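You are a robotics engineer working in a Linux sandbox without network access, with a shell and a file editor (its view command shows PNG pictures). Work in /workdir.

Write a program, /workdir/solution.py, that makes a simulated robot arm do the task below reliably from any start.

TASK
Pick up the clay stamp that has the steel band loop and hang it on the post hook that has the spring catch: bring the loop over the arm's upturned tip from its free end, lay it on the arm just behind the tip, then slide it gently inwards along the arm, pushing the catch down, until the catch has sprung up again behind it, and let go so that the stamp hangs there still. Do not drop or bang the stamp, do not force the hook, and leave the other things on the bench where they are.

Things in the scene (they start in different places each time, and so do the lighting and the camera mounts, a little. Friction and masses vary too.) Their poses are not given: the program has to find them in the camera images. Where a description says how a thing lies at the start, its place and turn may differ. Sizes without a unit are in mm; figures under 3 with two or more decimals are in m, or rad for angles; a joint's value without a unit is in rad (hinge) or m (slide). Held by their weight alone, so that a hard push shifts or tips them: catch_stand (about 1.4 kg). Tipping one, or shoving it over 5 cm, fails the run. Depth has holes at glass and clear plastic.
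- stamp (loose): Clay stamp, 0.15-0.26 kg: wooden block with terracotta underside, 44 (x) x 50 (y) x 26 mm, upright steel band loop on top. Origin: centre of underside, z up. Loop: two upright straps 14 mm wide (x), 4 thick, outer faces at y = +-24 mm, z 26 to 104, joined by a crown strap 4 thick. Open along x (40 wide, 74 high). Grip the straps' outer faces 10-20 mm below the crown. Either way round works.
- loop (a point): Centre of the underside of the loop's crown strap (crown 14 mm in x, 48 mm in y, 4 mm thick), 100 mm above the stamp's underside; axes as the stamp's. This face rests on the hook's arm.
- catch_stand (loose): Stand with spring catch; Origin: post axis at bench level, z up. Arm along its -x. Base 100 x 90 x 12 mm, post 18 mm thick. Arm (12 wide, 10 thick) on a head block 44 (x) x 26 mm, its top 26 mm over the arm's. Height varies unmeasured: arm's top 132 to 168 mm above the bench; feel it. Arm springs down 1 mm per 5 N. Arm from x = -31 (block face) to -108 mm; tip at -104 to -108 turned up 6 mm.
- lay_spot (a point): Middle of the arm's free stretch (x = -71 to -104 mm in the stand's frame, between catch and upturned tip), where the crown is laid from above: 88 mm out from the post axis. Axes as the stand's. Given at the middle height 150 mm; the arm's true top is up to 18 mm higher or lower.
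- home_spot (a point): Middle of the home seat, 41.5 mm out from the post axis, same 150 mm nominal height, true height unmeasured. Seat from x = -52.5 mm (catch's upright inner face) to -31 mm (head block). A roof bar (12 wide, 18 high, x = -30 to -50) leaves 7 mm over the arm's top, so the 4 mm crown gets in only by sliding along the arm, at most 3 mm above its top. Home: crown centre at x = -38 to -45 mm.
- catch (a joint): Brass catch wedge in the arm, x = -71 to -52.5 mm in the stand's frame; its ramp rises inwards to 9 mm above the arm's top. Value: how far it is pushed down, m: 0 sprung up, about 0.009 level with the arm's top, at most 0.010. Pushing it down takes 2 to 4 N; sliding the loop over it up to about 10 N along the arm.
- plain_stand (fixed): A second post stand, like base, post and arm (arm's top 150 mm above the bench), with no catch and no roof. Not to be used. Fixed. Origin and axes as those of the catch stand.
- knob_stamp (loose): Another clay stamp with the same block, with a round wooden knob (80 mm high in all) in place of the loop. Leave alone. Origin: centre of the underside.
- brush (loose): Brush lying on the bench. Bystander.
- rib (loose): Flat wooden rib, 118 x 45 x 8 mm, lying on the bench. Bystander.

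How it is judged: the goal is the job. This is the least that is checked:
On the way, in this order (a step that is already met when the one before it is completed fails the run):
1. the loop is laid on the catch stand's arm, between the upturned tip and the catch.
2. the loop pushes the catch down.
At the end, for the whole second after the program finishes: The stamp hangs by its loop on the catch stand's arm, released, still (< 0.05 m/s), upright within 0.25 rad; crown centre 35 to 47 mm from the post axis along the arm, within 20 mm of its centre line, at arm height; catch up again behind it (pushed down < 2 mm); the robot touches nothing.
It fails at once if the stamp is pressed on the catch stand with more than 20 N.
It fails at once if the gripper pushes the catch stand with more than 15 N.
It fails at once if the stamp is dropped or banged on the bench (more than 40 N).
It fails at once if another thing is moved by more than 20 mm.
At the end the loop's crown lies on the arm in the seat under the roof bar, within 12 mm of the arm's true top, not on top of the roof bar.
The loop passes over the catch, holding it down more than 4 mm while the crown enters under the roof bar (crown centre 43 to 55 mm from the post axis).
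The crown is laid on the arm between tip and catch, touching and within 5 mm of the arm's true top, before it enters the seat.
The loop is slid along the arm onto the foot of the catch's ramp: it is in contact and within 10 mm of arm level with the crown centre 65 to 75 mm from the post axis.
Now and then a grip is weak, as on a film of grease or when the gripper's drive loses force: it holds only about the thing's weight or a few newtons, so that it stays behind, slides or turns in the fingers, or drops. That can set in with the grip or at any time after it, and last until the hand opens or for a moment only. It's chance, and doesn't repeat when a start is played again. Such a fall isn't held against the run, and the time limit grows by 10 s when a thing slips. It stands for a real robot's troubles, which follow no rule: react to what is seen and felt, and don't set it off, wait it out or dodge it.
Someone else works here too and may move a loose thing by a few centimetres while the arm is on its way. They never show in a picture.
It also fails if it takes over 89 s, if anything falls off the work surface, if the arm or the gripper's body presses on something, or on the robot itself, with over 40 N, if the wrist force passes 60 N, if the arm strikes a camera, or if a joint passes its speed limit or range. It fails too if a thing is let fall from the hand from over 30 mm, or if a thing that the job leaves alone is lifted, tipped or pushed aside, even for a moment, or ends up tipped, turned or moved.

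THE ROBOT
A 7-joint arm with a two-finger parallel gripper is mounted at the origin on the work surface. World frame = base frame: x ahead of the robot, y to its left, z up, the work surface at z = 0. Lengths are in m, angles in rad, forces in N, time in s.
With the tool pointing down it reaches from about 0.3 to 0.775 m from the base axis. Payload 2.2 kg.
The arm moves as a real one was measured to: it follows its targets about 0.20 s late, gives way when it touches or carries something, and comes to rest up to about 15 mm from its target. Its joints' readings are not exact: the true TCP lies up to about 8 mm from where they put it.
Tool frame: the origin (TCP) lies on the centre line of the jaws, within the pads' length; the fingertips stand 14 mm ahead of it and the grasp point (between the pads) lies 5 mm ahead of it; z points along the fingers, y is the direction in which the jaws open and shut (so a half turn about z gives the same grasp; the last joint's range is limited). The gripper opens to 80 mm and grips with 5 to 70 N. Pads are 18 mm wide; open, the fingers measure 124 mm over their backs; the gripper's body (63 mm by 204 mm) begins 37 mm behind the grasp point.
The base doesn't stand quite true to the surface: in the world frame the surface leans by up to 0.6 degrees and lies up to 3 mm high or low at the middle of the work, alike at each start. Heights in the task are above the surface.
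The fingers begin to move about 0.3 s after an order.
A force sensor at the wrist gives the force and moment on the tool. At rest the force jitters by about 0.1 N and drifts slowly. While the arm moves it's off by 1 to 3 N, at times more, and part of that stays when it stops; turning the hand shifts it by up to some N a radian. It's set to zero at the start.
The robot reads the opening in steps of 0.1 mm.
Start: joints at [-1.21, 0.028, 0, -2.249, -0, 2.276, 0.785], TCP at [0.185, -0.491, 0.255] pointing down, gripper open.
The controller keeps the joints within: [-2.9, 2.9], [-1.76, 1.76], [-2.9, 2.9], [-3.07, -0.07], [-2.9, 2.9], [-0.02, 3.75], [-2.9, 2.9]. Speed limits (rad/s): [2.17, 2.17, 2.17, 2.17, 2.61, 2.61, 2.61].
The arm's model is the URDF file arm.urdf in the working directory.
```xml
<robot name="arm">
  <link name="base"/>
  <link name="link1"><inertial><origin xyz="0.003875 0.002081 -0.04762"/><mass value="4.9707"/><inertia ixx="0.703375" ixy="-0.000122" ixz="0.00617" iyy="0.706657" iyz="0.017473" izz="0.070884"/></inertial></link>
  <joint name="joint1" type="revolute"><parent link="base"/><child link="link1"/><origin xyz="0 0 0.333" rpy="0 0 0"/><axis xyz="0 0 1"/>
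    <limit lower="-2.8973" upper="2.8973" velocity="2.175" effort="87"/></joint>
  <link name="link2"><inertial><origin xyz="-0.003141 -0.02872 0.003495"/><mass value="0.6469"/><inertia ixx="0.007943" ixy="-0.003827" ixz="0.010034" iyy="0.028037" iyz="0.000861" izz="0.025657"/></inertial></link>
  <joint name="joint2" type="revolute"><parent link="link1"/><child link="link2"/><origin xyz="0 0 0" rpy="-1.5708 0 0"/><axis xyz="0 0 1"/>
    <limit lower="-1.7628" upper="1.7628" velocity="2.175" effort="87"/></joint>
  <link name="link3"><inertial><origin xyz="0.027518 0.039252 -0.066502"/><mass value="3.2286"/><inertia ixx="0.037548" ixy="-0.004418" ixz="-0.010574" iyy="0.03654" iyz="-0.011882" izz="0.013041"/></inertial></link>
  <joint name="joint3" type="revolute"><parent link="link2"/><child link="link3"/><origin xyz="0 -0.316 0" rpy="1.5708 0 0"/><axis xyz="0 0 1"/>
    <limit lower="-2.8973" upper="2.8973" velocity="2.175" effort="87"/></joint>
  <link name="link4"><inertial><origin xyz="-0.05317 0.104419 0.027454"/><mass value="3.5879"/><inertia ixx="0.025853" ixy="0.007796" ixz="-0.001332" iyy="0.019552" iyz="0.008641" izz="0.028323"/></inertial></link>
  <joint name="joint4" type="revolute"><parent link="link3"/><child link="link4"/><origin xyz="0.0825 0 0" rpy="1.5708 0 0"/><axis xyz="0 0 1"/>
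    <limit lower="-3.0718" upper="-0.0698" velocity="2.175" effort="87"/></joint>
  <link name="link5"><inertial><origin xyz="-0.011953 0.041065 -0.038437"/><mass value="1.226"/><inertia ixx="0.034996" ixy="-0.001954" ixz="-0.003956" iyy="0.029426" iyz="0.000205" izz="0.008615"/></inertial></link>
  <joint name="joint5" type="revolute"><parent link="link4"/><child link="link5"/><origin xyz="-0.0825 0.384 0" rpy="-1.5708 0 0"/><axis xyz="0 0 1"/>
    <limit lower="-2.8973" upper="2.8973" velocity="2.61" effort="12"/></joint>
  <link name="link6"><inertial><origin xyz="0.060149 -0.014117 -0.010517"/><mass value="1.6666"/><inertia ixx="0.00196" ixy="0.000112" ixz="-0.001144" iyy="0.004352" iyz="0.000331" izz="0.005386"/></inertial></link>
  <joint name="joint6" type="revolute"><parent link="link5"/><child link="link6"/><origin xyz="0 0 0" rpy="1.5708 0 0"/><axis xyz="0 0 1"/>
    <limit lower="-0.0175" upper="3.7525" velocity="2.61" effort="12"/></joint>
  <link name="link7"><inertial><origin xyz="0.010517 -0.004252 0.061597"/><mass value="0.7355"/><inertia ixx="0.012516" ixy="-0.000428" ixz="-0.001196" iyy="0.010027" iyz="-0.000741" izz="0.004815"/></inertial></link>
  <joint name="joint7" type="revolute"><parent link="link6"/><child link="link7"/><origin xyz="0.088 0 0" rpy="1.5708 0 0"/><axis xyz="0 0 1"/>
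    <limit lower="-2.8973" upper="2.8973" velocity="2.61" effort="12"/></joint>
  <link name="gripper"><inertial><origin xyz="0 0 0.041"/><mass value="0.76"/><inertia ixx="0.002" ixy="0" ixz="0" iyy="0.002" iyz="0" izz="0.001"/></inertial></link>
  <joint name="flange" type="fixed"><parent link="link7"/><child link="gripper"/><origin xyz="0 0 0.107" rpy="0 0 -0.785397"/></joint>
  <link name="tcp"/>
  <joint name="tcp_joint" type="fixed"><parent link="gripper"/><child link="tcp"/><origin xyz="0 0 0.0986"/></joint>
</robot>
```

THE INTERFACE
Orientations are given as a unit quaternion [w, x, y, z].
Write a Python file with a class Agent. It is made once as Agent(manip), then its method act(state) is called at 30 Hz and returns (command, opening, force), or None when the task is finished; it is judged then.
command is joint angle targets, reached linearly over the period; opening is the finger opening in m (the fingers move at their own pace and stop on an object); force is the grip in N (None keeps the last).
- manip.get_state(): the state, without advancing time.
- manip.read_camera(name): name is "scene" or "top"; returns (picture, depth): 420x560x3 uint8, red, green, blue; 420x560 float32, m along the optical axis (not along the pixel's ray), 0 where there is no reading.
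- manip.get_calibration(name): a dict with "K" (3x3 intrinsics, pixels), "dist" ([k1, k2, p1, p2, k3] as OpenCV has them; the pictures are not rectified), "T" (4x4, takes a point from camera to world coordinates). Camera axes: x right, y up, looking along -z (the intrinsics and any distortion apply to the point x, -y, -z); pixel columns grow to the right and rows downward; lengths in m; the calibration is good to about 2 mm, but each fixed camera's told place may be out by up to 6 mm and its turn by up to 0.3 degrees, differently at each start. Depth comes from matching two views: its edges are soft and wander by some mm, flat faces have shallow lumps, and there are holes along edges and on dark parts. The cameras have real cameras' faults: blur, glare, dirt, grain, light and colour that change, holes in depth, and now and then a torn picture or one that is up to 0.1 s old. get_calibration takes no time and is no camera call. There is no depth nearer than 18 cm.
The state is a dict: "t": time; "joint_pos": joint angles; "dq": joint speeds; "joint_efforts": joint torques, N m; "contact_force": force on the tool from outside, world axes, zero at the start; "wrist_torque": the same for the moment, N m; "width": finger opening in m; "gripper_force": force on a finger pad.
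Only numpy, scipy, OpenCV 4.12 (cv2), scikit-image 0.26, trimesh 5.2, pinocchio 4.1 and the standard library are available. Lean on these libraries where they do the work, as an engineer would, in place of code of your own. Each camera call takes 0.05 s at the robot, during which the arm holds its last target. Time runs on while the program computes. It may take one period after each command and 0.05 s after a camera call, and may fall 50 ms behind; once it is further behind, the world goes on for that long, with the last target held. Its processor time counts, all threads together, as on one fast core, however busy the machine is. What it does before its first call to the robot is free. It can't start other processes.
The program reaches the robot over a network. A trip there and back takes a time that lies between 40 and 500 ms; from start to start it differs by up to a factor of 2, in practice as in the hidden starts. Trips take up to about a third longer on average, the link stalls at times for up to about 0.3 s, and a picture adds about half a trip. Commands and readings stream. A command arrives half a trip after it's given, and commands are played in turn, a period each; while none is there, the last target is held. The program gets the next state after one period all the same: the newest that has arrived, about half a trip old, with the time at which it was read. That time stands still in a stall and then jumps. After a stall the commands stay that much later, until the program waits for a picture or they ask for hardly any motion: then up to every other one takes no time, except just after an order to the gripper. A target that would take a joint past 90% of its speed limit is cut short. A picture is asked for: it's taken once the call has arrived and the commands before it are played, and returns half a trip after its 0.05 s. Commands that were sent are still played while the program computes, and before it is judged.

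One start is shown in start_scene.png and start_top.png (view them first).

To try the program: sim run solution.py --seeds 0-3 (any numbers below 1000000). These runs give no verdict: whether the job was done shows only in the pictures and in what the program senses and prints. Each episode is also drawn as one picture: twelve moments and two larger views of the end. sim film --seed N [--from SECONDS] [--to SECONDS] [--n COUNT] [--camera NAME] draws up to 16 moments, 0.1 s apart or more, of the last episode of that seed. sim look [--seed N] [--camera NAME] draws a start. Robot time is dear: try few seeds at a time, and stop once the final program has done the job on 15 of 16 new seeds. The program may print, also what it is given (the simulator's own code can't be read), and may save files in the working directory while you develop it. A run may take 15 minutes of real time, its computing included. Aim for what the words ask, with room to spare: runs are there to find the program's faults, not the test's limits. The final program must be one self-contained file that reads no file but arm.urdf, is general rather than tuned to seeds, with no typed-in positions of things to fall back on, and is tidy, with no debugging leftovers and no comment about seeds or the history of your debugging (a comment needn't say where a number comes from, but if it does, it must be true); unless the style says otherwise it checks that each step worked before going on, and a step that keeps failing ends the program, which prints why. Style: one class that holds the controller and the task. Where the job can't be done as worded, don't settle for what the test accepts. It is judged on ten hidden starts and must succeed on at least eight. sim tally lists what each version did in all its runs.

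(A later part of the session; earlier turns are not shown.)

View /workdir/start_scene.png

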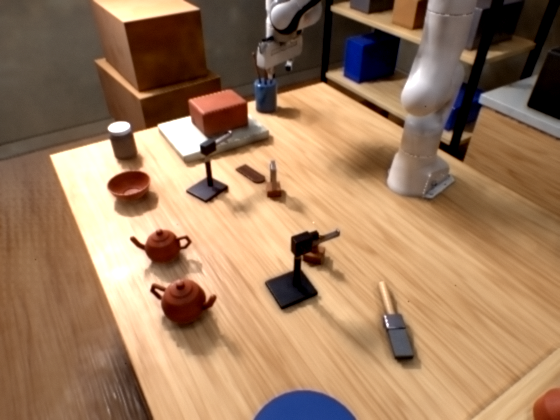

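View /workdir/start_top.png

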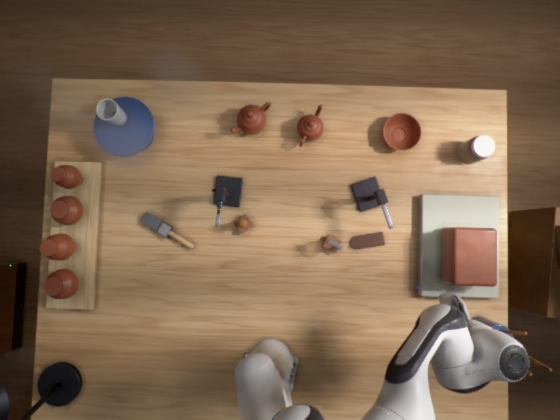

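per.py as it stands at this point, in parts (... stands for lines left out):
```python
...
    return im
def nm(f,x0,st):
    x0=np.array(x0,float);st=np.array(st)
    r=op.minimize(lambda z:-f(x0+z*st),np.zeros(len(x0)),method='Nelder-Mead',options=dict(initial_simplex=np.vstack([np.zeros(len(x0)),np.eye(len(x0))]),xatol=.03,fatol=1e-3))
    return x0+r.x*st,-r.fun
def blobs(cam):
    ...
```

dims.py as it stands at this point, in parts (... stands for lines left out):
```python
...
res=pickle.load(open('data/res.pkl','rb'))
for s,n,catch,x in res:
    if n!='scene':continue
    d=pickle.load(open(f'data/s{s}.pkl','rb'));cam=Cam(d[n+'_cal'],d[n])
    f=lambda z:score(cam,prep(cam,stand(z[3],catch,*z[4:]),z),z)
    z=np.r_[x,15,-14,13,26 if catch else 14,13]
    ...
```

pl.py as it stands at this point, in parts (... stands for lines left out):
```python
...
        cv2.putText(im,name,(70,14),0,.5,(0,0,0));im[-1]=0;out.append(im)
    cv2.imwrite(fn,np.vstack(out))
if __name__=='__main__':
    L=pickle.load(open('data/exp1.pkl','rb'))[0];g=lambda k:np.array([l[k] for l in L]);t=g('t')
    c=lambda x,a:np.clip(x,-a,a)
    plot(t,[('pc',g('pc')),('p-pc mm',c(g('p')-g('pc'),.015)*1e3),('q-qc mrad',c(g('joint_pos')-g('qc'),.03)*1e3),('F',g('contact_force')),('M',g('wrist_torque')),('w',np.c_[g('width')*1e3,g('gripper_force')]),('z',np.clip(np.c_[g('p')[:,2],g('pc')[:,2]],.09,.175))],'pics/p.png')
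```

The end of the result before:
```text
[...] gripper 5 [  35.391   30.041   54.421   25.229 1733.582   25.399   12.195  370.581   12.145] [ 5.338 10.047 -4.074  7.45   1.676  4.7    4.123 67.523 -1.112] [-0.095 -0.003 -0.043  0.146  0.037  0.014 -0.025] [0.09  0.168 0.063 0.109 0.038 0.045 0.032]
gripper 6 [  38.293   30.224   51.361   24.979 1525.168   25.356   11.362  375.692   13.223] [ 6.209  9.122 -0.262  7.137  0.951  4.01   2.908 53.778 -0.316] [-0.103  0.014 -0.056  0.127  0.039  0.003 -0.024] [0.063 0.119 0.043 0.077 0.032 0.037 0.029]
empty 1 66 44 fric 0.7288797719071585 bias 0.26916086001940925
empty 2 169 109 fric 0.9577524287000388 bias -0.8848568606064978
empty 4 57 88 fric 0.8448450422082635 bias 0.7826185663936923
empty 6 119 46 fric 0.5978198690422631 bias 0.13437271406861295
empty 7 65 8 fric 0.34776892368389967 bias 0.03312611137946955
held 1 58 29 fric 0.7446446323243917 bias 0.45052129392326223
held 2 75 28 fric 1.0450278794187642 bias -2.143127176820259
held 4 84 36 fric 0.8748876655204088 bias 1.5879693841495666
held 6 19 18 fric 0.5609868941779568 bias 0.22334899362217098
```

```bash
cd /workdir; cat > solution.py <<'E'
"""Hang the loop stamp on the post hook that has the spring catch.

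Things are found by fitting box models to the colour edges and the depth of the pictures.
The fingertips and the held stamp are measured in the same camera as their targets, so that
the errors of the camera and of the joint readings cancel. Heights are felt.

Positions are in the bench frame: the world frame levelled so that the bench is z = 0.
A pose is [x, y, z, roll, pitch, yaw].
"""
import itertools
from collections import deque
from types import SimpleNamespace

import cv2
import numpy as np
import pinocchio as pin
from scipy import ndimage
from scipy.interpolate import BPoly
from scipy.optimize import minimize
from scipy.spatial.transform import Rotation

DT = 1 / 30
UP = np.array([0.0, 0.0, 1.0])
X, Y, Z, ROLL, PITCH, YAW = range(6)

# The arm acts as a joint spring plus a spring at the flange, with dry friction in the joints.
JOINT_STIFFNESS = np.array([40, 30, 50, 25, 35, 25, 10.0])
FLANGE_STIFFNESS = np.array([400, 400, 400, 15, 15, 15.0])
JOINT_FRICTION = np.array([0.68, 0.9, 0.35, 0.8, 0.45, 0.52, 0.32])
JOINT_BIAS = np.array([0.3, -0.9, 0.0, 0.8, 0.0, 0.1, 0.0])
DELAY_STEPS = 7             # periods from a command to its first effect in the state
LAG = 0.17                  # time constant of the arm's answer after that

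# Hand and stamp.
OPEN, SHUT, GRIP_FORCE = 0.08, 0.04, 50.0
LOOP_WIDTH = 0.048
LOOP_HEIGHT = 0.100         # stamp's underside to the crown's underside
CROWN_TOP = 0.104
PALM = 0.032                # TCP to the gripper's body
GRIP_HEIGHT = 0.099         # TCP over the stamp's underside: the body clears the head block by 5 mm
HOVER_HEIGHT = 0.22         # TCP height at which the fingertips clear the stands
CARRY_HEIGHT = 0.105        # stamp's underside clears the knob stamp
WEIGHT = 2.0

# Crown centre along the stand's x axis.
WAIT_X, LAY_X, HOME_X, STOP_X = -0.175, -0.0875, -0.0415, -0.038
ARM_HEIGHT = 0.150          # nominal; the z of a stand's pose is the deviation from it
PRESS = 6.0                 # holds the catch down, yet does not tip the stand
PUSH_LIMIT = 9.0
ATTEMPTS = 4


def make_model(*boxes, planted=0):
    """Boxes (x0, x1, y0, y1, z0, z1) in mm. The first `planted` ignore the pose's z."""
    return SimpleNamespace(boxes=np.reshape(boxes, (-1, 3, 2)) / 1000,
                           rises=(np.arange(len(boxes)) >= planted).astype(float))


STAND_BOXES = [(-35, 65, -45, 45, 0, 12), (-108, -31, -6, 6, 140, 150), (-108, -104, -6, 6, 150, 156)]
PLAIN_STAND = make_model(*STAND_BOXES, (-31, 13, -13, 13, 135, 163), planted=1)
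CATCH_STAND = make_model(*STAND_BOXES, (-31, 13, -13, 13, 135, 176), (-50, -31, -6, 6, 157, 175), planted=1)
POST = make_model((-8, 8, -8, 8, 12, 135), planted=1)
STAMP = make_model((-22, 22, -25, 25, 0, 26), (-7, 7, -24, -20, 26, 100), (-7, 7, 20, 24, 26, 100),
                   (-7, 7, -24, 24, 100, 104))
FINGERTIPS = make_model((-9, 9, 40, 52, -14, 4), (-9, 9, -52, -40, -14, 4))
HAND = make_model((-22, 22, -102, 102, 32, 55), (-32, 32, -102, 102, 55, 125), (-50, 50, -50, 50, 125, 300))


def make_pose(position, yaw=0.0):
    return np.r_[position, 0.0, 0.0, yaw]


def rotation(pose):
    return pin.rpy.rpyToMatrix(*pose[3:])


def heading(yaw):
    return np.array([np.cos(yaw), np.sin(yaw), 0.0])


def on_arm(stand, x, y=0.0, z=0.0):
    """The point at (x, y) in the stand's frame and z above the top of its arm."""
    return stand[:3] + rotation(stand) @ [x, y, ARM_HEIGHT + z]


def arm_coordinates(stand, point):
    return rotation(stand).T @ (point - stand[:3]) - ARM_HEIGHT * UP


def crown_of(stamp):
    return stamp[:3] + rotation(stamp) @ (LOOP_HEIGHT * UP)


def project(view, points):
    """Pixels and depths of points."""
    local = (points - view.T[:3, 3]) @ view.T[:3, :3]
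    depth = -local[..., 2]
    pixels = local[..., :2] / depth[..., None] * [view.K[0, 0], -view.K[1, 1]] + view.K[:2, 2]
    return pixels.astype(np.float32), depth


def point_cloud(view):
    v, u = np.indices(view.depth.shape)
    rays = np.stack([(u - view.K[0, 2]) / view.K[0, 0], (view.K[1, 2] - v) / view.K[1, 1], -np.ones(u.shape)], -1)
    return (rays * view.depth[..., None]) @ view.T[:3, :3].T + view.T[:3, 3]


def hidden(eye, points, model, pose):
    """Which of the points the model hides from the eye."""
    turn = rotation(pose)
    boxes = model.boxes + np.outer((model.rises - 1) * pose[Z], UP)[..., None]
    cuts = (boxes - ((eye - pose[:3]) @ turn)[:, None]) / ((points - eye) @ turn + 1e-12)[:, None, :, None]
    enter, leave = cuts.min(-1).max(-1), cuts.max(-1).min(-1)
    return ((enter < leave) & (enter < 0.999)).any(-1)


def place(samples, poses):
    """Sample points (x, y, z, rises) of a model at each of the poses, which share one turn."""
    shifts = poses[:, None, :3] * np.c_[np.ones((len(samples), 2)), samples[:, 3]]
    return samples[:, :3] @ rotation(poses[0]).T + shifts


def outline(view, model, pose, others=()):
    """What the camera would see of a model: points on its edges and points on its faces."""
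    eye, turn = view.T[:3, 3], rotation(pose)
    local_eye = (eye - pose[:3]) @ turn
    edges, faces = [], []
    for box, rises in zip(model.boxes, model.rises):
        facing = np.c_[local_eye < box[:, 0], local_eye > box[:, 1]]
        fine, coarse = ([np.linspace(lo, hi, 2 * max(1, int((hi - lo) / step)) + 1)[1::2] for lo, hi in box]
                        for step in (0.004, 0.007))
        for a, b, c in ((0, 1, 2), (1, 2, 0), (2, 0, 1)):
            for i, j in itertools.product((0, 1), repeat=2):
                if facing[b, i] or facing[c, j]:
                    rows = np.zeros((len(fine[a]), 8))
                    rows[:, a], rows[:, b], rows[:, c], rows[:, 3] = fine[a], box[b, i], box[c, j], rises
                    rows[:, 4 + a] = 0.001
                    rows[:, 7] = 0.4 if facing[b, i] and facing[c, j] else 1.0
                    edges.append(rows)
            for level in box[a, facing[a]]:
                rows = np.full((len(coarse[b]) * len(coarse[c]), 4), rises)
                rows[:, a] = level
                rows[:, b], rows[:, c] = (grid.ravel() for grid in np.meshgrid(coarse[b], coarse[c]))
                faces.append(rows)

    def in_sight(rows):
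        points = place(rows, pose[None])[0]
        return rows[~np.any([hidden(eye, points, *thing) for thing in ((model, pose), *others)], axis=0)]

    edges, faces = in_sight(np.vstack(edges)), in_sight(np.vstack(faces))
    points = place(edges, pose[None])[0]
    along = project(view, points + edges[:, 4:7] @ turn.T)[0] - project(view, points)[0]
    length = np.linalg.norm(along, axis=1) + 1e-6
    return SimpleNamespace(view=view, edges=edges, faces=faces, along=along / length[:, None],
                           weights=edges[:, 7] * length / (edges[:, 7] @ length + 1e-6))


def edge_score(shape, poses):
    """How well the picture's edges lie along the outline, for each pose."""
    if not len(shape.edges):
        return np.zeros(len(poses))
    pixels = project(shape.view, place(shape.edges, poses))[0]
    du, dv = (cv2.remap(slope, pixels, None, cv2.INTER_CUBIC) for slope in shape.view.slopes)
    tu, tv = shape.along[:, :1], shape.along[:, 1:]
    across, along = np.linalg.norm(du * tv - dv * tu, axis=-1), np.linalg.norm(du * tu + dv * tv, axis=-1)
    return np.log1p(np.maximum(across - along, 0) / 10) @ shape.weights


def depth_gaps(shape, poses):
    """Measured less expected depth of the face points, NaN in holes."""
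    pixels, depth = project(shape.view, place(shape.faces, poses))
    return cv2.remap(shape.view.depth, pixels, None, cv2.INTER_NEAREST) - depth


def depth_score(shape, poses):
    """Share of the faces that the depth confirms. Thin parts read too far, never too near."""
    if not len(shape.faces):
        return np.zeros(len(poses))
    gaps = depth_gaps(shape, poses)
    return np.nan_to_num(np.exp(-(gaps / np.where(gaps > 0, 0.02, 0.01)) ** 2), nan=0.5).mean(1)


def dark_score(shape, poses):
    """How much darker than their surroundings the faces are."""
    pixels = project(shape.view, place(shape.faces, poses))[0]
    return cv2.remap(shape.view.darkness, pixels, None, cv2.INTER_LINEAR).mean(1)


def fit(views, model, guess, reach, turns=(0.0,), free=(X, Y, YAW), others=(), support=depth_score):
    """Best pose of a model and its score: a grid search about the guess, then a polish.

    reach: half sizes of the grid in x, y and z. turns: changes of yaw to try.
    free: the coordinates to polish. others: (model, pose) of what may hide it.
    """
    axes = [np.arange(-int(r / 0.003), int(r / 0.003) + 1) * 0.003 for r in reach]
    grid = np.stack(np.meshgrid(*axes, 0, 0, 0), -1).reshape(-1, 6)
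    starts = []
    for turn in turns:
        centre = guess + make_pose(np.zeros(3), turn)
        shapes = [outline(view, model, centre, others) for view in views]
        poses = centre + grid
        backing = sum(support(shape, poses) for shape in shapes)
        likely = np.argsort(-backing)[:120]
        scores = backing[likely] + sum(edge_score(shape, poses[likely]) for shape in shapes)
        starts += [(scores[i], poses[likely[i]]) for i in np.argsort(-scores)[:2]]

    steps = np.diag([0.002, 0.002, 0.002, 0.03, 0.03, 0.04])[list(free)]
    simplex = np.vstack([np.zeros(len(free)), np.eye(len(free))])
    results = []
    for _, start in sorted(starts, key=lambda item: -item[0])[:3]:
        shapes = [outline(view, model, start, others) for view in views]
        best = minimize(lambda u: -sum(edge_score(shape, (start + u @ steps)[None])[0] for shape in shapes),
                        simplex[0], method="Nelder-Mead",
                        options={"initial_simplex": simplex, "xatol": 0.05, "fatol": 0.002})
        pose = start + best.x @ steps
        results.append((pose, (sum(support(shape, pose[None])[0] for shape in shapes) - best.fun) / len(views)))
    return max(results, key=lambda item: item[1])


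class Agent:
    def __init__(self, manip):
        self.manip = manip
        self.model = pin.buildModelFromUrdf("arm.urdf")
        self.data = self.model.createData()
        self.tcp_id, self.flange_id = self.model.getFrameId("tcp"), self.model.getFrameId("gripper")
        self.cameras = {}
        self.base = pin.SE3.Identity()      # robot base in the bench frame, corrected as the hand is seen
        self.state = None
        self.fresh = True                   # False while the link stalls
        self.forces = deque(maxlen=10)
        self.tare = np.zeros(3)

        self.goal = self.yaw = self.q_goal = self.q_due = self.sent = None
        self.push = np.zeros(3)             # force the hand is to exert
        self.opening = OPEN
        self.bias = JOINT_BIAS.copy()
        self.sense = np.zeros(7)            # direction in which joint friction is being overcome
        self.trimming = False

        self.stand = self.plain_stand = self.stamp = self.bench_points = None
        self.hand_measured = False
        self.held = None                    # stamp's pose in the hand's frame, None with an empty hand
        self.lay_height = None              # TCP height with the crown resting on the arm
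        self.steps = self.task()

    # ---------------------------------------------------------------- controller

    def act(self, state):
        if self.state is None:
            self.q_goal = np.array(state["joint_pos"])
            self.q_due = self.q_goal.copy()
            self.sent = deque([self.q_goal] * DELAY_STEPS, maxlen=DELAY_STEPS)
        self.fresh = self.state is None or state["t"] > self.state["t"]
        self.state = state
        self.forces.append(np.array(state["contact_force"]))
        try:
            next(self.steps)
        except StopIteration:
            return None
        except RuntimeError as reason:
            self.say(f"giving up: {reason}")
            return None
        return self.joint_command(), self.opening, GRIP_FORCE

    def frame(self, q):
        """The hand's frame: at the TCP, with z up the fingers and y across the jaws."""
        pin.framesForwardKinematics(self.model, self.data, q)
        return self.base * self.data.oMf[self.tcp_id] * pin.SE3(np.diag([1.0, -1.0, -1.0]), np.zeros(3))

    def jacobian(self, q, frame_id):
        return pin.computeFrameJacobian(self.model, self.data, q, frame_id, pin.LOCAL_WORLD_ALIGNED).copy()

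    def joint_command(self):
        """Joint targets for the goal, led by as much as friction, sag and the push take away."""
        q = self.q_goal.copy()
        for _ in range(3):
            now = self.frame(q)
            error = np.r_[self.goal - now.translation, pin.log3(pin.utils.rotate("z", self.yaw) @ now.rotation.T)]
            q += np.linalg.solve(np.vstack([self.jacobian(q, self.tcp_id), np.eye(7)[2]]), np.r_[error, -q[2]])
        q = np.clip(q, self.model.lowerPositionLimit + 0.08, self.model.upperPositionLimit - 0.08)
        flange = self.jacobian(q, self.flange_id)
        stiffness = np.diag(JOINT_STIFFNESS) + flange.T @ (FLANGE_STIFFNESS[:, None] * flange)

        self.q_due += (self.sent[0] - self.q_due) * DT / LAG
        self.sent.append(q)
        self.sense += (q - self.q_goal) / 0.0007
        if self.trimming and self.fresh:
            error = self.q_due - self.state["joint_pos"]
            error -= np.clip(error, -0.0006, 0.0006)
            self.sense += error * DT / 0.0005
            self.bias += stiffness @ np.clip(error, -0.01, 0.01) * DT * 1.2
        self.sense = np.clip(self.sense, -1, 1)
        self.q_goal = q
        torque = JOINT_FRICTION * self.sense + self.bias + self.jacobian(q, self.tcp_id)[:3].T @ self.push
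        return q + np.linalg.solve(stiffness, torque)

    def hand(self):
        """The hand's pose as the joints tell it."""
        return self.pose_of(self.frame(np.array(self.state["joint_pos"])))

    def held_pose(self):
        return self.pose_of(self.frame(np.array(self.state["joint_pos"])) * self.held)

    @staticmethod
    def pose_of(frame):
        return np.r_[frame.translation, pin.rpy.matrixToRpy(frame.rotation)]

    def shift_base(self, shift):
        """Correct where the hand is thought to be, without moving it."""
        self.base.translation = self.base.translation + shift
        self.goal = self.goal + shift

    def force(self):
        return np.mean(list(self.forces)[-3:], axis=0) - self.tare

    def zero_force(self):
        self.tare = np.mean(self.forces, axis=0)

    def lost(self):
        return self.held is not None and self.state["width"] < LOOP_WIDTH - 0.003

    def grip_sound(self):
        return abs(self.state["width"] - LOOP_WIDTH) < 0.002 and self.state["gripper_force"] > 0.6 * GRIP_FORCE

    def say(self, text):
        print(f"{self.state['t']:5.1f} s  {text}")

    # ---------------------------------------------------------------- motions

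    def wait(self, seconds):
        end = self.state["t"] + seconds
        while self.state["t"] < end:
            yield

    def move(self, *points, yaw=None, speed=0.2, limit=None):
        """Follow the Bezier curve to the last point. False if the stamp is lost or the force passes the limit."""
        nodes = np.array([self.goal, *points])
        curve = BPoly(nodes[:, None], [0, 1])
        start_yaw, turn = self.yaw, 0.0 if yaw is None else yaw - self.yaw
        length = np.linalg.norm(np.diff(curve(np.linspace(0, 1, 12)), axis=0), axis=1).sum()
        count = int((0.4 + max(length / speed, abs(turn) / 0.9)) / DT)
        for u in np.arange(1, count + 1) / count:
            u = u ** 3 * (10 - 15 * u + 6 * u * u)
            self.goal, self.yaw = curve(u), start_yaw + turn * u
            yield
            while limit and not self.fresh:
                yield
            if self.lost():
                return False
            if limit and np.linalg.norm(self.force()) > limit:
                self.goal = self.hand()[:3]
                return False
        return True

    def settle(self, tolerance=0.0012, patience=1.6):
        """Come to rest in free space and trim away the remaining error."""
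        yield from self.wait(0.45)
        end = self.state["t"] + patience
        self.trimming = True
        while self.state["t"] < end and not self.lost():
            hand = self.hand()
            if np.linalg.norm(hand[:3] - self.goal) < tolerance and np.abs(hand[ROLL:YAW]).max() < 0.01:
                break
            yield
        self.trimming = False
        yield from self.wait(0.25)

    def feel_down(self, floor, speed):
        """Lower the hand until it meets something, and stay there. False if it meets nothing."""
        while self.force()[Z] < 1.3:
            if self.hand()[Z] < floor or self.goal[Z] < floor - 0.015 or self.lost():
                return False
            self.goal = self.goal - UP * speed * DT * self.fresh
            yield
        self.goal[Z] = self.hand()[Z]
        yield from self.wait(0.2)
        return True

    def set_jaws(self, opening):
        self.opening = opening
        yield from self.wait(0.6)
        end = self.state["t"] + 1.2
        while self.state["t"] < end and abs(self.state["width"] - opening) > 0.002:
            if opening == SHUT and self.grip_sound():
                break
            yield
        yield from self.wait(0.15)

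    def wrist_yaw(self, yaw, position):
        """The equivalent of a yaw, by half turns, that is nearest and within the last joint's range."""
        middle = np.arctan2(position[Y], position[X]) + np.pi / 4
        choices = [a for a in yaw + np.pi * np.arange(-3, 4) if abs(a - middle) < 2.5]
        return min(choices, key=lambda a: abs(a - self.yaw))

    # ---------------------------------------------------------------- vision

    def look(self, name, count=3):
        """A rectified view: the median of a few pictures, which drops a torn or flashed one."""
        pictures, depths = zip(*(self.manip.read_camera(name) for _ in range(count)))
        if name not in self.cameras:
            told = self.manip.get_calibration(name)
            K = np.array(told["K"], float)
            maps = cv2.initUndistortRectifyMap(K, np.array(told["dist"]), None, K, depths[0].shape[::-1], cv2.CV_32FC1)
            self.cameras[name] = SimpleNamespace(K=K, T=np.array(told["T"], float), maps=maps)
        camera = self.cameras[name]
        picture = np.sort([p * np.float32(128 / max(p.mean(), 1)) for p in pictures], axis=0)[count // 2]
        picture = cv2.GaussianBlur(cv2.remap(picture, *camera.maps, cv2.INTER_CUBIC), (0, 0), 0.5)
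        depths = np.sort(np.where(np.array(depths) > 0, depths, np.nan), axis=0)
        depth = np.take_along_axis(depths, np.isfinite(depths).sum(0)[None] // 2, axis=0)[0]
        shade = np.log(np.maximum(picture[..., 0], 0) + 20)
        return SimpleNamespace(K=camera.K, T=camera.T, darkness=cv2.blur(shade, (21, 21)) - shade,
                               depth=cv2.remap(depth, *camera.maps, cv2.INTER_NEAREST),
                               slopes=[cv2.Scharr(picture, -1, *order) / 32 for order in ((1, 0), (0, 1))])

    @staticmethod
    def level(view):
        """Correct the camera's pose so that the bench is z = 0. Returns the turn that took."""
        points = point_cloud(view)[::3, ::3].reshape(-1, 3)
        reach = np.hypot(points[:, X], points[:, Y])
        points = points[(reach < 0.75) & (points[:, X] > 0.25) & (np.abs(points[:, Z]) < 0.035)]
        middle = points.mean(0) * [1, 1, 0]
        terms = np.c_[points[:, :2] - middle[:2], np.ones(len(points))]
        plane = np.array([0, 0, np.median(points[:, Z])])
        for tolerance in (0.012, 0.006, 0.004, 0.004):
            near = np.abs(terms @ plane - points[:, Z]) < tolerance
            plane = np.linalg.lstsq(terms[near], points[near, Z], rcond=None)[0]
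        turn = np.array([-plane[1], plane[0], 0.0])
        matrix = Rotation.from_rotvec(turn).as_matrix()
        view.T[:3, :3] = matrix @ view.T[:3, :3]
        view.T[:3, 3] = matrix @ (view.T[:3, 3] - middle - plane[2] * UP) + middle
        return turn

    @staticmethod
    def tall_things(top, lowest, highest, longest):
        """Tops of the free-standing things within reach, in a range of heights: points, centre and long axis."""
        cloud = point_cloud(top)
        tall = cloud[..., Z] > 0.06
        labels, _ = ndimage.label(ndimage.binary_closing(tall, np.ones((3, 3))), np.ones((3, 3)))
        for label, window in enumerate(ndimage.find_objects(labels), 1):
            points = cloud[window][(labels[window] == label) & tall[window]]
            if len(points) < 12:
                continue
            height = np.percentile(points[:, Z], 92)
            points = points[points[:, Z] > 0.72 * height]
            centre = points.mean(0) * [1, 1, 0]
            axis = np.r_[np.linalg.svd((points - centre)[:, :2], full_matrices=False)[2][0], 0]
            if lowest < height < highest and np.ptp(points @ axis) < longest and 0.28 < np.linalg.norm(centre) < 0.8:
                yield points, centre, axis

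    def find_stands(self, scene, top):
        """Find the stands, tell them apart, and align the top camera with the scene camera on them."""
        found = []
        for points, centre, axis in self.tall_things(top, 0.135, 0.215, 0.16):
            along = (points - centre) @ axis
            if np.ptp(along) < 0.07:
                continue
            if along @ points[:, Z] < 0:
                axis, along = -axis, -along
            post = centre + axis * ((along.min() + along.max()) / 2 + 0.0475)
            guess = make_pose(post, np.arctan2(axis[Y], axis[X]))
            rise = np.clip(np.percentile(points[:, Z], 92) - 0.024 - ARM_HEIGHT, -0.018, 0.018)
            guess = fit([top], CATCH_STAND, guess + make_pose(rise * UP), (0.016, 0.01, 0), (-0.1, 0, 0.1))[0]
            catch, catch_score = fit([scene], CATCH_STAND, guess, (0.022, 0.022, 0.004), free=(X, Y, Z, YAW))
            plain, plain_score = fit([scene], PLAIN_STAND, catch * [1, 1, 0, 1, 1, 1], (0.007, 0.007, 0))
            catch_top, catch_top_score = fit([top], CATCH_STAND, np.r_[guess[:2], catch[2:]], (0.004, 0.004, 0))
            plain_top, plain_top_score = fit([top], PLAIN_STAND, np.r_[guess[:2], plain[2:]], (0.004, 0.004, 0))
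            lead = catch_score - plain_score + (catch_top_score - plain_top_score) / 2
            if max(catch_score, plain_score) > 1.2:
                found.append((lead, catch, catch_top) if lead > 0 else (lead, plain, plain_top))
        found.sort(key=lambda item: -item[0])
        if not found or found[0][0] <= 0:
            return False
        top.T[:2, 3] += np.mean([pose[:2] - top_pose[:2] for _, pose, top_pose in found], axis=0)
        self.stand = found[0][1]
        self.plain_stand = found[-1][1] if len(found) > 1 else None
        return True

    def find_stamp(self, scene, top):
        """Find the loop stamp standing on the bench."""
        found = [fit([scene, top], STAMP, make_pose(centre, np.arctan2(axis[Y], axis[X]) + np.pi / 2),
                     (0.01, 0.01, 0), (-0.25, 0, 0.25), others=self.stands())
                 for _, centre, axis in self.tall_things(top, 0.085, 0.125, 0.07)]
        pose, score = max(found, key=lambda item: item[1], default=(None, 0))
        self.stamp = pose if score > 1.0 else None
        return self.stamp is not None

    def stands(self):
        """The stands as things that may hide others."""
        parts = [(CATCH_STAND, self.stand), (POST, self.stand)]
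        if self.plain_stand is not None:
            parts += [(PLAIN_STAND, self.plain_stand), (POST, self.plain_stand)]
        return parts

    def track(self, scene, model, pose, others, least):
        """Pose of a loose thing that may have been moved since it was seen; None if it is not in sight."""
        near, near_score = fit([scene], model, pose, (0.004, 0.004, 0), others=others)
        far, far_score = fit([scene], model, pose, (0.06, 0.06, 0), (-0.4, -0.2, 0, 0.2, 0.4), others=others)
        best, score = (far, far_score) if far_score > near_score + 0.1 else (near, near_score)
        return best if score > least else None

    def track_stand(self, scene):
        others = [(HAND, self.hand()), (POST, self.stand), *self.stands()[2:]]
        pose = self.track(scene, CATCH_STAND, self.stand, others, 1.2)
        if pose is None:
            return False
        if np.linalg.norm(pose[:2] - self.stand[:2]) > 0.006:
            self.say("the stand has been moved")
        self.stand = pose
        return True

    def track_stamp(self, scene):
        pose = self.track(scene, STAMP, self.stamp, [(HAND, self.hand()), *self.stands()], 1.0)
        if pose is None:
            return False
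        if np.linalg.norm(pose[:2] - self.stamp[:2]) > 0.003:
            self.say("the stamp has been moved")
            self.stamp = pose
        return True

    def measure_fingertips(self, scene):
        """Correct the hand's place across the line of sight. Returns that line, None if the tips are not seen."""
        hand = self.hand()
        seen, score = fit([scene], FINGERTIPS, hand, (0.028, 0.028, 0), free=(X, Y), support=dark_score)
        if score < 1.0:
            return None
        sight = seen[:3] - scene.T[:3, 3]
        sight /= np.linalg.norm(sight)
        shift = seen[:3] - hand[:3]
        self.shift_base(shift - (shift @ sight) * sight)
        return sight

    def measure_held(self, scene):
        """Correct the held stamp's place. Depth shows whether it has slid down in the fingers."""
        expected = self.held_pose()
        others = [(HAND, self.hand()), *self.stands()]
        seen, score = fit([scene], STAMP, expected, (0.013, 0.013, 0.013), free=(X, Y), others=others)
        if score < 1.0:
            return False
        sight = seen[:3] - scene.T[:3, 3]
        sight /= np.linalg.norm(sight)
        shape = outline(scene, STAMP, seen, others)
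        shape.faces = shape.faces[shape.faces[:, Z] < 0.027]
        seen[:3] += sight * np.nan_to_num(np.nanmedian(depth_gaps(shape, seen[None])))
        slide = expected[Z] - seen[Z]
        if slide > 0.005:
            self.say(f"the stamp has slid down {1000 * slide:.0f} mm in the fingers")
            self.held.translation = self.held.translation - slide * UP
            expected = self.held_pose()
        seen[:3] += sight * (expected[Z] - seen[Z]) / sight[Z]
        self.shift_base(seen[:3] - expected[:3])
        return True

    def find_hanging(self, scene):
        """Pose of the stamp if it hangs on the catch stand's arm, else None."""
        guess = make_pose(on_arm(self.stand, -0.07, 0, -LOOP_HEIGHT), self.stand[YAW])
        pose, score = fit([scene], STAMP, guess, (0.04, 0.03, 0), (-0.15, 0, 0.15),
                          others=[(HAND, self.hand()), *self.stands()])
        return pose if score > 1.0 else None

    def highest_under(self, path, radius):
        """Height of the tallest loose thing that was seen near a path."""
        gaps = np.linalg.norm(self.bench_points[:, None, :2] - path[None, :, :2], axis=-1).min(1)
        return self.bench_points[gaps < radius, Z].max(initial=0.0)

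    # ---------------------------------------------------------------- task

    def task(self):
        hand = self.hand()
        self.goal, self.yaw = hand[:3], hand[YAW]
        self.survey_bench()
        for _ in range(ATTEMPTS):
            if (yield from self.pick()) and (yield from self.carry()) and (yield from self.lay()):
                if (yield from self.seat()):
                    self.say("done: the stamp hangs in the seat behind the catch")
                    return
            elif (yield from self.recover()) and (yield from self.seat()):
                self.say("done: the stamp hangs in the seat behind the catch")
                return
        raise RuntimeError("the stamp could not be brought onto the hook")

    def survey_bench(self):
        for attempt in range(ATTEMPTS):
            scene, top = self.look("scene"), self.look("top")
            if attempt == 0:
                tilt = Rotation.from_rotvec((self.level(scene) + self.level(top)) / 2).as_matrix()
                self.base = pin.SE3(tilt, (self.goal - tilt @ self.goal))
            if self.find_stands(scene, top) and self.find_stamp(scene, top):
                self.map_bench(top)
                return
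        raise RuntimeError("the catch stand or the loop stamp is not to be seen")

    def map_bench(self, top):
        points = point_cloud(top)[::2, ::2].reshape(-1, 3)
        self.bench_points = points[(points[:, Z] > 0.02) & (points[:, Z] < 0.1)]

    def pick(self):
        """Grip the standing stamp and lift it."""
        hover = self.stamp[:3] + HOVER_HEIGHT * UP
        to_camera = self.cameras["scene"].T[:3, 3] - hover
        show_yaw = self.wrist_yaw(np.arctan2(to_camera[Y], to_camera[X]), hover)
        arc = 0.2 * np.linalg.norm(hover - self.goal) * UP
        yield from self.move(self.goal + arc, hover + arc, hover, yaw=show_yaw, speed=0.3)
        yield from self.settle(0.002)
        scene = self.look("scene")
        sight = None if self.hand_measured else self.measure_fingertips(scene)
        if not self.hand_measured and sight is None:
            self.say("the fingertips are not to be seen")
            return False
        if not self.track_stamp(scene):
            self.say("the stamp is not where it was")
            return False
        yield from self.move(self.stamp[:3] + HOVER_HEIGHT * UP, yaw=self.wrist_yaw(self.stamp[YAW], hover))
        yield from self.move(self.stamp[:3] + (CROWN_TOP + 0.04) * UP, speed=0.12)
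        yield from self.settle(0.002)
        if not self.track_stamp(self.look("scene")):
            self.say("the stamp is not where it was")
            return False
        yield from self.move(self.stamp[:3] + (CROWN_TOP + 0.04) * UP, yaw=self.wrist_yaw(self.stamp[YAW], hover))
        self.zero_force()
        if not self.hand_measured:
            # The palm on the crown gives the hand's height, and with it its place along the line of sight.
            touch = CROWN_TOP - PALM
            if not ((yield from self.move(self.stamp[:3] + (touch + 0.016) * UP, speed=0.05, limit=3.0))
                    and (yield from self.feel_down(touch - 0.014, 0.014))):
                self.say("the crown was not felt where it should be")
                return False
            self.shift_base(sight * (touch - self.hand()[Z]) / sight[Z])
            self.hand_measured = True
            yield from self.move(self.goal + 0.008 * UP, speed=0.08)
        if not (yield from self.move(self.stamp[:3] + GRIP_HEIGHT * UP, speed=0.05, limit=5.0)):
            self.say("the fingers met something on the way to the loop")
            return False
        yield from self.settle()
        self.zero_force()
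        if not (yield from self.grip(self.stamp)):
            return False
        self.push = WEIGHT * UP
        lifted = yield from self.move(self.goal + CARRY_HEIGHT * UP, speed=0.08)
        if not lifted:
            self.say("the stamp slid out of the fingers")
        return lifted

    def grip(self, stamp):
        """Close on the loop of the stamp at this pose; the jaws centre it and square it."""
        for _ in range(2):
            hand = self.hand()
            yield from self.set_jaws(SHUT)
            if self.grip_sound():
                turn = rotation(hand).T
                crown = turn @ (crown_of(stamp) - hand[:3]) * [1, 0, 1]
                tilt = pin.utils.rotate("y", -hand[PITCH])
                self.held = pin.SE3(tilt, crown - tilt @ (LOOP_HEIGHT * UP))
                return True
            self.say(f"poor grip: {1000 * self.state['width']:.0f} mm, {self.state['gripper_force']:.0f} N")
            yield from self.set_jaws(OPEN)
        return False

    def crown_goal(self, x, z):
        """TCP position that puts the held crown at x along the arm and z above it."""
        crown = self.held.act(LOOP_HEIGHT * UP)
        return on_arm(self.stand, x, 0, z) - pin.utils.rotate("z", self.yaw) @ crown

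    def carry(self):
        """Bring the stamp round to the free end of the arm."""
        front = on_arm(self.stand, WAIT_X)
        front[Z] = self.goal[Z]
        x = arm_coordinates(self.stand, self.goal)[X]
        corner = self.goal + heading(self.stand[YAW]) * min(0.0, WAIT_X - x)
        yaw = self.wrist_yaw(self.stand[YAW], front)
        if not (yield from self.move(corner, corner, front, yaw=yaw, speed=0.16)):
            self.say("the stamp slid out of the fingers")
            return False
        return True

    def lay(self):
        """Pass the loop over the tip and lower the crown onto the arm."""
        for _ in range(ATTEMPTS):
            yield from self.settle(0.002)
            scene = self.look("scene")
            if self.lost():
                break
            if not (self.track_stand(scene) and self.measure_held(scene)):
                self.say("the stand or the held stamp is not to be seen")
                continue
            path = np.array([on_arm(self.stand, x) for x in np.linspace(WAIT_X, -0.12, 5)])
            underside = path[0, Z] - LOOP_HEIGHT
            gap = np.clip(self.highest_under(path, 0.04) + 0.015 - underside, 0.022, 0.045)
            yaw = self.wrist_yaw(self.stand[YAW], self.goal)
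            yield from self.move(self.crown_goal(WAIT_X, gap), yaw=yaw, speed=0.08)
            yield from self.wait(0.5)
            self.zero_force()
            if (yield from self.move(self.crown_goal(LAY_X, gap), speed=0.05, limit=3.0)):
                yield from self.settle()
                scene = self.look("scene")
                if self.track_stand(scene) and self.measure_held(scene) and (yield from self.lower_onto_arm()):
                    return True
            if self.lost():
                break
            self.say("the loop did not come onto the arm")
            back = self.goal + heading(self.stand[YAW]) * (WAIT_X - arm_coordinates(self.stand, self.goal)[X])
            back[Z] = self.crown_goal(WAIT_X, gap)[Z]
            yield from self.move(np.r_[self.goal[:2], back[Z]], speed=0.05)
            yield from self.move(back, speed=0.06, limit=4.0)
        else:
            raise RuntimeError("the loop does not come onto the arm")
        self.say("the stamp slid out of the fingers")
        return False

    def lower_onto_arm(self):
        x, y, _ = arm_coordinates(self.stand, crown_of(self.held_pose()))
        if abs(x - LAY_X) > 0.014 or abs(y) > 0.012:
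            return False
        if not (yield from self.move(self.crown_goal(LAY_X, 0.014), speed=0.03, limit=3.0)):
            return False
        yield from self.settle()
        self.zero_force()
        expected = self.crown_goal(LAY_X, 0)[Z]
        if not (yield from self.feel_down(expected - 0.01, 0.008)):
            return False
        self.say(f"laid on the arm, {1000 * (self.hand()[Z] - expected):+.1f} mm from the height seen")
        return True

    def slide(self):
        """Slide the crown inwards, pressing it on the arm, until it meets the head block."""
        inward = heading(self.stand[YAW])
        origin = self.hand()[:3]
        start = arm_coordinates(self.stand, crown_of(self.held_pose()))[X]
        line = self.crown_goal(start, 0)
        line[Z] = origin[Z] - 0.001
        press, trim, travel = 0.0, 0.0, 0.0
        due, sent = 0.0, deque([0.0] * DELAY_STEPS, maxlen=DELAY_STEPS)
        recent = deque(maxlen=12)
        behind, deadline = 0.0, self.state["t"] + 14
        while self.state["t"] < deadline:
            yield
            if not self.fresh:
                continue
            hand, force = self.hand(), self.force()
            advance, drag = (hand[:3] - origin) @ inward, -force @ inward
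            x = start + advance
            recent.append((advance, drag))
            if not self.grip_sound() or hand[Z] < origin[Z] - 0.004:
                self.say("the grip gave way while sliding")
                return False
            stopped = advance - recent[0][0] < 0.0008 and drag > recent[0][1] + 0.6
            if x > STOP_X - 0.007 and stopped:
                self.say(f"met the head block at x = {1000 * x:.1f} mm, {drag:.1f} N")
                return True
            if drag > PUSH_LIMIT or x > STOP_X + 0.008:
                break
            press = min(PRESS, press + 6 * DT)
            if press == PRESS:
                trim = np.clip(trim + (PRESS - force[Z]) * DT * 1.0, -4, 5)
                travel += (0.011 if x < STOP_X - 0.012 else 0.006) * DT
            due += (sent[0] - due) * DT / LAG
            sent.append(travel)
            # What the hand falls behind becomes a force along the arm only, so that the pressure stays.
            behind += (due - advance - behind) * 0.2
            self.goal = line + inward * (travel - behind)
            self.push = (WEIGHT - press - trim) * UP + inward * behind * 600
        self.say(f"the slide ended at x = {1000 * x:.1f} mm, {drag:.1f} N")
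        return False

    def let_go(self, back):
        """Ease off, move back along the arm, open the hand and lift it clear."""
        self.goal = self.hand()[:3]
        self.push = np.zeros(3)
        yield from self.move(self.goal - heading(self.stand[YAW]) * back, speed=0.015, limit=9.0)
        yield from self.wait(0.5)
        self.goal = self.hand()[:3]
        self.held = None
        yield from self.set_jaws(OPEN)
        yield from self.move(self.goal + 0.06 * UP, speed=0.08)
        yield from self.wait(0.5)

    def seat(self):
        """From the crown lying on the arm to the stamp hanging free in the seat."""
        for _ in range(ATTEMPTS):
            if self.held is not None:
                arrived = yield from self.slide()
                yield from self.let_go(STOP_X - HOME_X if arrived else 0.0)
            scene = self.look("scene")
            self.track_stand(scene)
            stamp = self.find_hanging(scene)
            if stamp is None:
                raise RuntimeError("the stamp is not seen on the hook")
            x, y, _ = arm_coordinates(self.stand, crown_of(stamp))
            self.say(f"the stamp hangs at x = {1000 * x:.1f} mm, y = {1000 * y:.1f} mm")
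            if x > -0.049:
                return True
            raise RuntimeError("not home")

    def recover(self):
        raise RuntimeError("recover")
        yield
E
cat > off.py <<'E'
import pickle,numpy as np,time,sys,cv2
import solution as S
np.set_printoptions(suppress=True,precision=4,linewidth=150)
class M:
    def __init__(s,d,k=0):s.d=d;s.i={'scene':k,'top':k}
    def read_camera(s,n):s.i[n]+=1;return s.d[n][(s.i[n]-1)%len(s.d[n])]
    def get_calibration(s,n):return s.d[n+'_cal']
f0=S.fit
def fit(views,model,*a,**k):
    t=time.process_time();r=f0(views,model,*a,**k)
    print('    ',[n for n in dir(S) if getattr(S,n) is model],len(views),round(views[0].T[2,3],1),r[0],round(r[1],3),round(time.process_time()-t,2));return r
S.fit=fit
if __name__=='__main__':
  for s in range(4):
    d=pickle.load(open(f'data/s{s}.pkl','rb'));a=S.Agent(M(d));a.state=d['st'];a.goal=a.hand()[:3]
    t=time.process_time();a.survey_bench();print(s,a.stand,a.stamp,time.process_time()-t)
    if s==0:a0=a
  a=a0;L,pics,cal=pickle.load(open('data/exp1.pkl','rb'))
  for i,(st,fr) in enumerate(pics):
    print('pic',i);a.manip=M(fr);a.state=st;t=time.process_time();v=a.look('scene');print(time.process_time()-t,a.hand())
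    if i in(0,3):S.fit([v],S.FINGERTIPS,a.hand(),(.028,.028,0),free=(0,1),support=S.dark_score)
    if i<5:a.track_stamp(v)
    if i==4:
        h=a.hand();a.held=S.pin.SE3(np.eye(3),np.array([0,0,-h[2]]))
    if i>4:
        b=a.base.translation.copy();a.track_stand(v);a.measure_held(v);print(a.base.translation-b)
E
OMP_NUM_THREADS=1 python off.py
```

```text
     ['CATCH_STAND'] 1 1.3 [ 0.6213  0.3063  0.0176  0.      0.     -0.3302] 1.561 0.03
     ['CATCH_STAND'] 1 0.8 [ 0.6091  0.3024  0.0172  0.      0.     -0.3423] 2.182 0.03
     ['PLAIN_STAND'] 1 0.8 [ 0.6099  0.3045  0.      0.      0.     -0.3895] 1.662 0.01
     ['CATCH_STAND'] 1 1.3 [ 0.6212  0.3065  0.0172  0.      0.     -0.3346] 1.564 0.01
     ['PLAIN_STAND'] 1 1.3 [ 0.6217  0.3093  0.      0.      0.     -0.3641] 1.424 0.01
     ['CATCH_STAND'] 1 1.3 [ 0.6288 -0.1025 -0.012   0.      0.      0.2003] 1.725 0.03
     ['CATCH_STAND'] 1 0.8 [ 0.6168 -0.1093 -0.0102  0.      0.      0.1778] 1.956 0.03
     ['PLAIN_STAND'] 1 0.8 [ 0.6162 -0.1091  0.      0.      0.      0.17  ] 2.352 0.01
     ['CATCH_STAND'] 1 1.3 [ 0.6286 -0.1024 -0.0102  0.      0.      0.2004] 1.718 0.01
     ['PLAIN_STAND'] 1 1.3 [ 0.6287 -0.1027  0.      0.      0.      0.1914] 1.767 0.01
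     ['CATCH_STAND'] 1 1.3 [ 0.3958  0.7327 -0.018   0.      0.      1.3001] 0.608 0.03
     ['CATCH_STAND'] 1 0.8 [ 0.3842  0.714  -0.0202  0.      0.      1.3177] 0.081 0.03
     ['PLAIN_STAND'] 1 0.8 [0.3853 0.7181 0.     0.     0.     1.3282] 0.063 0.01
     ['CATCH_STAND'] 1 1.3 [ 0.3959  0.7336 -0.0202  0.      0.      1.3064] 0.616 0.01
     ['PLAIN_STAND'] 1 1.3 [0.3972 0.734  0.     0.     0.     1.3301] 0.627 0.01
     ['STAMP'] 2 0.8 [ 0.4456  0.0839  0.      0.      0.     -1.5079] 1.659 0.06
     ['STAMP'] 2 0.8 [-0.0813  0.6635  0.      0.      0.      0.7021] 0.417 0.07
0 [ 0.6091  0.3024  0.0172  0.      0.     -0.3423] [ 0.4456  0.0839  0.      0.      0.     -1.5079] 0.6184551739999999
     ['CATCH_STAND'] 1 1.3 [ 0.6233  0.2203 -0.0119  0.      0.     -0.0804] 1.651 0.03
     ['CATCH_STAND'] 1 0.8 [ 0.6301  0.2102 -0.012   0.      0.     -0.0664] 1.9 0.03
     ['PLAIN_STAND'] 1 0.8 [ 0.6297  0.2099  0.      0.      0.     -0.0643] 2.267 0.01
     ['CATCH_STAND'] 1 1.3 [ 0.6233  0.2204 -0.012   0.      0.     -0.0777] 1.663 0.01
     ['PLAIN_STAND'] 1 1.3 [ 0.6229  0.2197  0.      0.      0.     -0.0611] 1.713 0.01
     ['CATCH_STAND'] 1 1.3 [ 0.6144 -0.278  -0.0169  0.      0.      0.3117] 1.701 0.03
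     ['CATCH_STAND'] 1 0.8 [ 0.6204 -0.2928 -0.0174  0.      0.      0.3024] 2.15 0.03
     ['PLAIN_STAND'] 1 0.8 [ 0.6205 -0.2893  0.      0.      0.      0.3019] 1.958 0.01
     ['CATCH_STAND'] 1 1.3 [ 0.6143 -0.2782 -0.0174  0.      0.      0.3106] 1.717 0.01
     ['PLAIN_STAND'] 1 1.3 [ 0.6142 -0.2774  0.      0.      0.      0.2786] 1.68 0.01
     ['CATCH_STAND'] 1 1.3 [ 0.306   0.7068 -0.018   0.      0.      2.5822] 0.474 0.03
     ['CATCH_STAND'] 1 0.8 [ 0.3261  0.6846 -0.0172  0.      0.      2.5484] 0.064 0.03
     ['PLAIN_STAND'] 1 0.8 [0.3313 0.6802 0.     0.     0.     2.5473] 0.083 0.01
     ['CATCH_STAND'] 1 1.3 [ 0.3079  0.7082 -0.0172  0.      0.      2.5412] 0.468 0.01
     ['PLAIN_STAND'] 1 1.3 [0.3071 0.7077 0.     0.     0.     2.5456] 0.449 0.01
     ['STAMP'] 2 0.8 [ 0.5458 -0.0702  0.      0.      0.     -1.0682] 1.708 0.06
1 [ 0.6204 -0.2928 -0.0174  0.      0.      0.3024] [ 0.5458 -0.0702  0.      0.      0.     -1.0682] 0.5236841999999999
     ['CATCH_STAND'] 1 1.3 [ 0.6574  0.1871  0.0053  0.      0.     -0.2692] 1.758 0.03
     ['CATCH_STAND'] 1 0.8 [ 0.6494  0.1893  0.0058  0.      0.     -0.2812] 2.285 0.03
     ['PLAIN_STAND'] 1 0.8 [ 0.6492  0.1873  0.      0.      0.     -0.2505] 2.048 0.01
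     ['CATCH_STAND'] 1 1.3 [ 0.6575  0.1871  0.0058  0.      0.     -0.2668] 1.756 0.01
     ['PLAIN_STAND'] 1 1.3 [ 0.658   0.1877  0.      0.      0.     -0.2684] 1.76 0.01
     ['CATCH_STAND'] 1 1.3 [ 0.6735 -0.2372 -0.0121  0.      0.     -0.2833] 1.903 0.03
     ['CATCH_STAND'] 1 0.8 [ 0.6663 -0.2377 -0.0098  0.      0.     -0.313 ] 2.005 0.03
     ['PLAIN_STAND'] 1 0.8 [ 0.6662 -0.2383  0.      0.      0.     -0.3043] 2.21 0.01
     ['CATCH_STAND'] 1 1.3 [ 0.6734 -0.2371 -0.0098  0.      0.     -0.2892] 1.904 0.01
     ['PLAIN_STAND'] 1 1.3 [ 0.6737 -0.237   0.      0.      0.     -0.3002] 1.946 0.01
     ['CATCH_STAND'] 1 1.3 [ 0.3237  0.7013 -0.018   0.      0.      2.411 ] 0.469 0.03
     ['CATCH_STAND'] 1 0.8 [ 0.3403  0.6799 -0.0126  0.      0.      2.3842] 0.107 0.03
     ['PLAIN_STAND'] 1 0.8 [0.3404 0.6734 0.     0.     0.     2.3866] 0.099 0.01
     ['CATCH_STAND'] 1 1.3 [ 0.3248  0.6998 -0.0126  0.      0.      2.3884] 0.457 0.01
     ['PLAIN_STAND'] 1 1.3 [0.3247 0.6959 0.     0.     0.     2.4801] 0.434 0.01
     ['STAMP'] 2 0.8 [ 0.4932 -0.18    0.      0.      0.     -1.5091] 1.577 0.06
     ['STAMP'] 2 0.8 [-0.1015  0.6898  0.      0.      0.      3.8626] 0.407 0.07
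2 [ 0.6494  0.1893  0.0058  0.      0.     -0.2812] [ 0.4932 -0.18    0.      0.      0.     -1.5091] 0.5977310960000002
     ['CATCH_STAND'] 1 1.3 [ 0.6363  0.2448 -0.0115  0.      0.     -0.261 ] 1.75 0.03
     ['CATCH_STAND'] 1 0.8 [ 0.6376  0.2517 -0.0104  0.      0.     -0.2287] 1.945 0.03
     ['PLAIN_STAND'] 1 0.8 [ 0.6372  0.2496  0.      0.      0.     -0.2312] 2.361 0.01
     ['CATCH_STAND'] 1 1.3 [ 0.636   0.2446 -0.0104  0.      0.     -0.2644] 1.737 0.01
     ['PLAIN_STAND'] 1 1.3 [ 0.6358  0.2443  0.      0.      0.     -0.2411] 1.793 0.01
     ['CATCH_STAND'] 1 1.3 [ 0.6359 -0.1971 -0.0094  0.      0.      0.0355] 1.715 0.03
     ['CATCH_STAND'] 1 0.8 [ 0.6394 -0.1953 -0.0147  0.      0.      0.0807] 2.068 0.03
     ['PLAIN_STAND'] 1 0.8 [ 0.64   -0.1936  0.      0.      0.      0.0137] 1.899 0.01
     ['CATCH_STAND'] 1 1.3 [ 0.6362 -0.1972 -0.0147  0.      0.      0.0445] 1.701 0.01
     ['PLAIN_STAND'] 1 1.3 [ 0.6364 -0.1967  0.      0.      0.      0.0252] 1.754 0.01
     ['CATCH_STAND'] 1 1.3 [ 0.3225  0.6836 -0.018   0.      0.      3.0606] 0.539 0.03
     ['CATCH_STAND'] 1 0.8 [ 0.3488  0.6614 -0.0227  0.      0.      3.0798] 0.199 0.03
     ['PLAIN_STAND'] 1 0.8 [0.3538 0.6557 0.     0.     0.     2.9989] 0.229 0.01
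     ['CATCH_STAND'] 1 1.3 [ 0.3227  0.685  -0.0227  0.      0.      3.0722] 0.553 0.01
     ['PLAIN_STAND'] 1 1.3 [0.3225 0.6795 0.     0.     0.     3.0018] 0.494 0.01
     ['STAMP'] 2 0.8 [0.5797 0.1177 0.     0.     0.     3.9632] 1.684 0.06
3 [ 0.6394 -0.1953 -0.0147  0.      0.      0.0807] [0.5797 0.1177 0.     0.     0.     3.9632] 0.5650048509999999
pic 0
0.05433460099999987 [ 0.453   0.0872  0.1483 -0.0073 -0.0058 -1.5572]
     ['FINGERTIPS'] 1 0.8 [ 0.4392  0.0859  0.1483 -0.0073 -0.0058 -1.5572] 1.688 0.01
     ['STAMP'] 1 0.8 [ 0.4452  0.0849  0.      0.      0.     -1.5044] 1.911 0.02
     ['STAMP'] 1 0.8 [ 0.4452  0.0849  0.      0.      0.     -1.5044] 1.911 0.11
pic 1
0.05329817400000003 [ 0.453   0.0872  0.1483 -0.0073 -0.0058 -1.5572]
     ['STAMP'] 1 0.8 [ 0.4459  0.0854  0.      0.      0.     -1.512 ] 1.901 0.02
     ['STAMP'] 1 0.8 [ 0.4459  0.0854  0.      0.      0.     -1.512 ] 1.901 0.11
pic 2
0.05350013400000009 [ 0.455   0.0912  0.1199  0.0038 -0.0043 -1.5842]
     ['STAMP'] 1 0.8 [ 0.4468  0.0854  0.      0.      0.     -1.5073] 1.936 0.02
     ['STAMP'] 1 0.8 [ 0.4468  0.0854  0.      0.      0.     -1.5073] 1.936 0.11
pic 3
0.055918855999999906 [ 0.4521  0.0905  0.102  -0.0055 -0.0063 -1.5842]
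     ['FINGERTIPS'] 1 0.8 [ 0.4337  0.0897  0.102  -0.0055 -0.0063 -1.5842] 1.429 0.01
     ['STAMP'] 1 0.8 [ 0.4461  0.0851  0.      0.      0.     -1.5363] 1.902 0.02
     ['STAMP'] 1 0.8 [ 0.4461  0.0851  0.      0.      0.     -1.5363] 1.902 0.1
pic 4
0.05162759899999969 [ 0.4527  0.0906  0.1022 -0.0027 -0.0057 -1.5842]
     ['STAMP'] 1 0.8 [ 0.4389  0.0859  0.      0.      0.     -1.5233] 1.904 0.02
     ['STAMP'] 1 0.8 [ 0.4384  0.0855  0.      0.      0.     -1.5164] 1.891 0.11
 41.0 s  the stamp has been moved
pic 5
0.05232239199999977 [ 0.4536  0.0912  0.1898  0.0079 -0.0035 -1.5841]
     ['CATCH_STAND'] 1 0.8 [ 0.6089  0.3026  0.0172  0.      0.     -0.3381] 2.23 0.02
     ['CATCH_STAND'] 1 0.8 [ 0.6089  0.3026  0.0172  0.      0.     -0.3381] 2.23 0.16
     ['STAMP'] 1 0.8 [ 0.4413  0.0877  0.0906  0.0079 -0.0035 -1.5841] 2.012 0.02
[-0.015  -0.0056  0.    ]
pic 6
0.055103247000000355 [ 0.4515  0.344   0.193   0.0041 -0.0107 -0.3492]
     ['CATCH_STAND'] 1 0.8 [ 0.609   0.3025  0.0172  0.      0.     -0.3424] 2.28 0.02
     ['CATCH_STAND'] 1 0.8 [ 0.609   0.3025  0.0172  0.      0.     -0.3424] 2.28 0.17
     ['STAMP'] 1 0.8 [ 0.4583  0.35    0.0938  0.0041 -0.0107 -0.3492] 1.863 0.02
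[0.0038 0.0046 0.    ]
```

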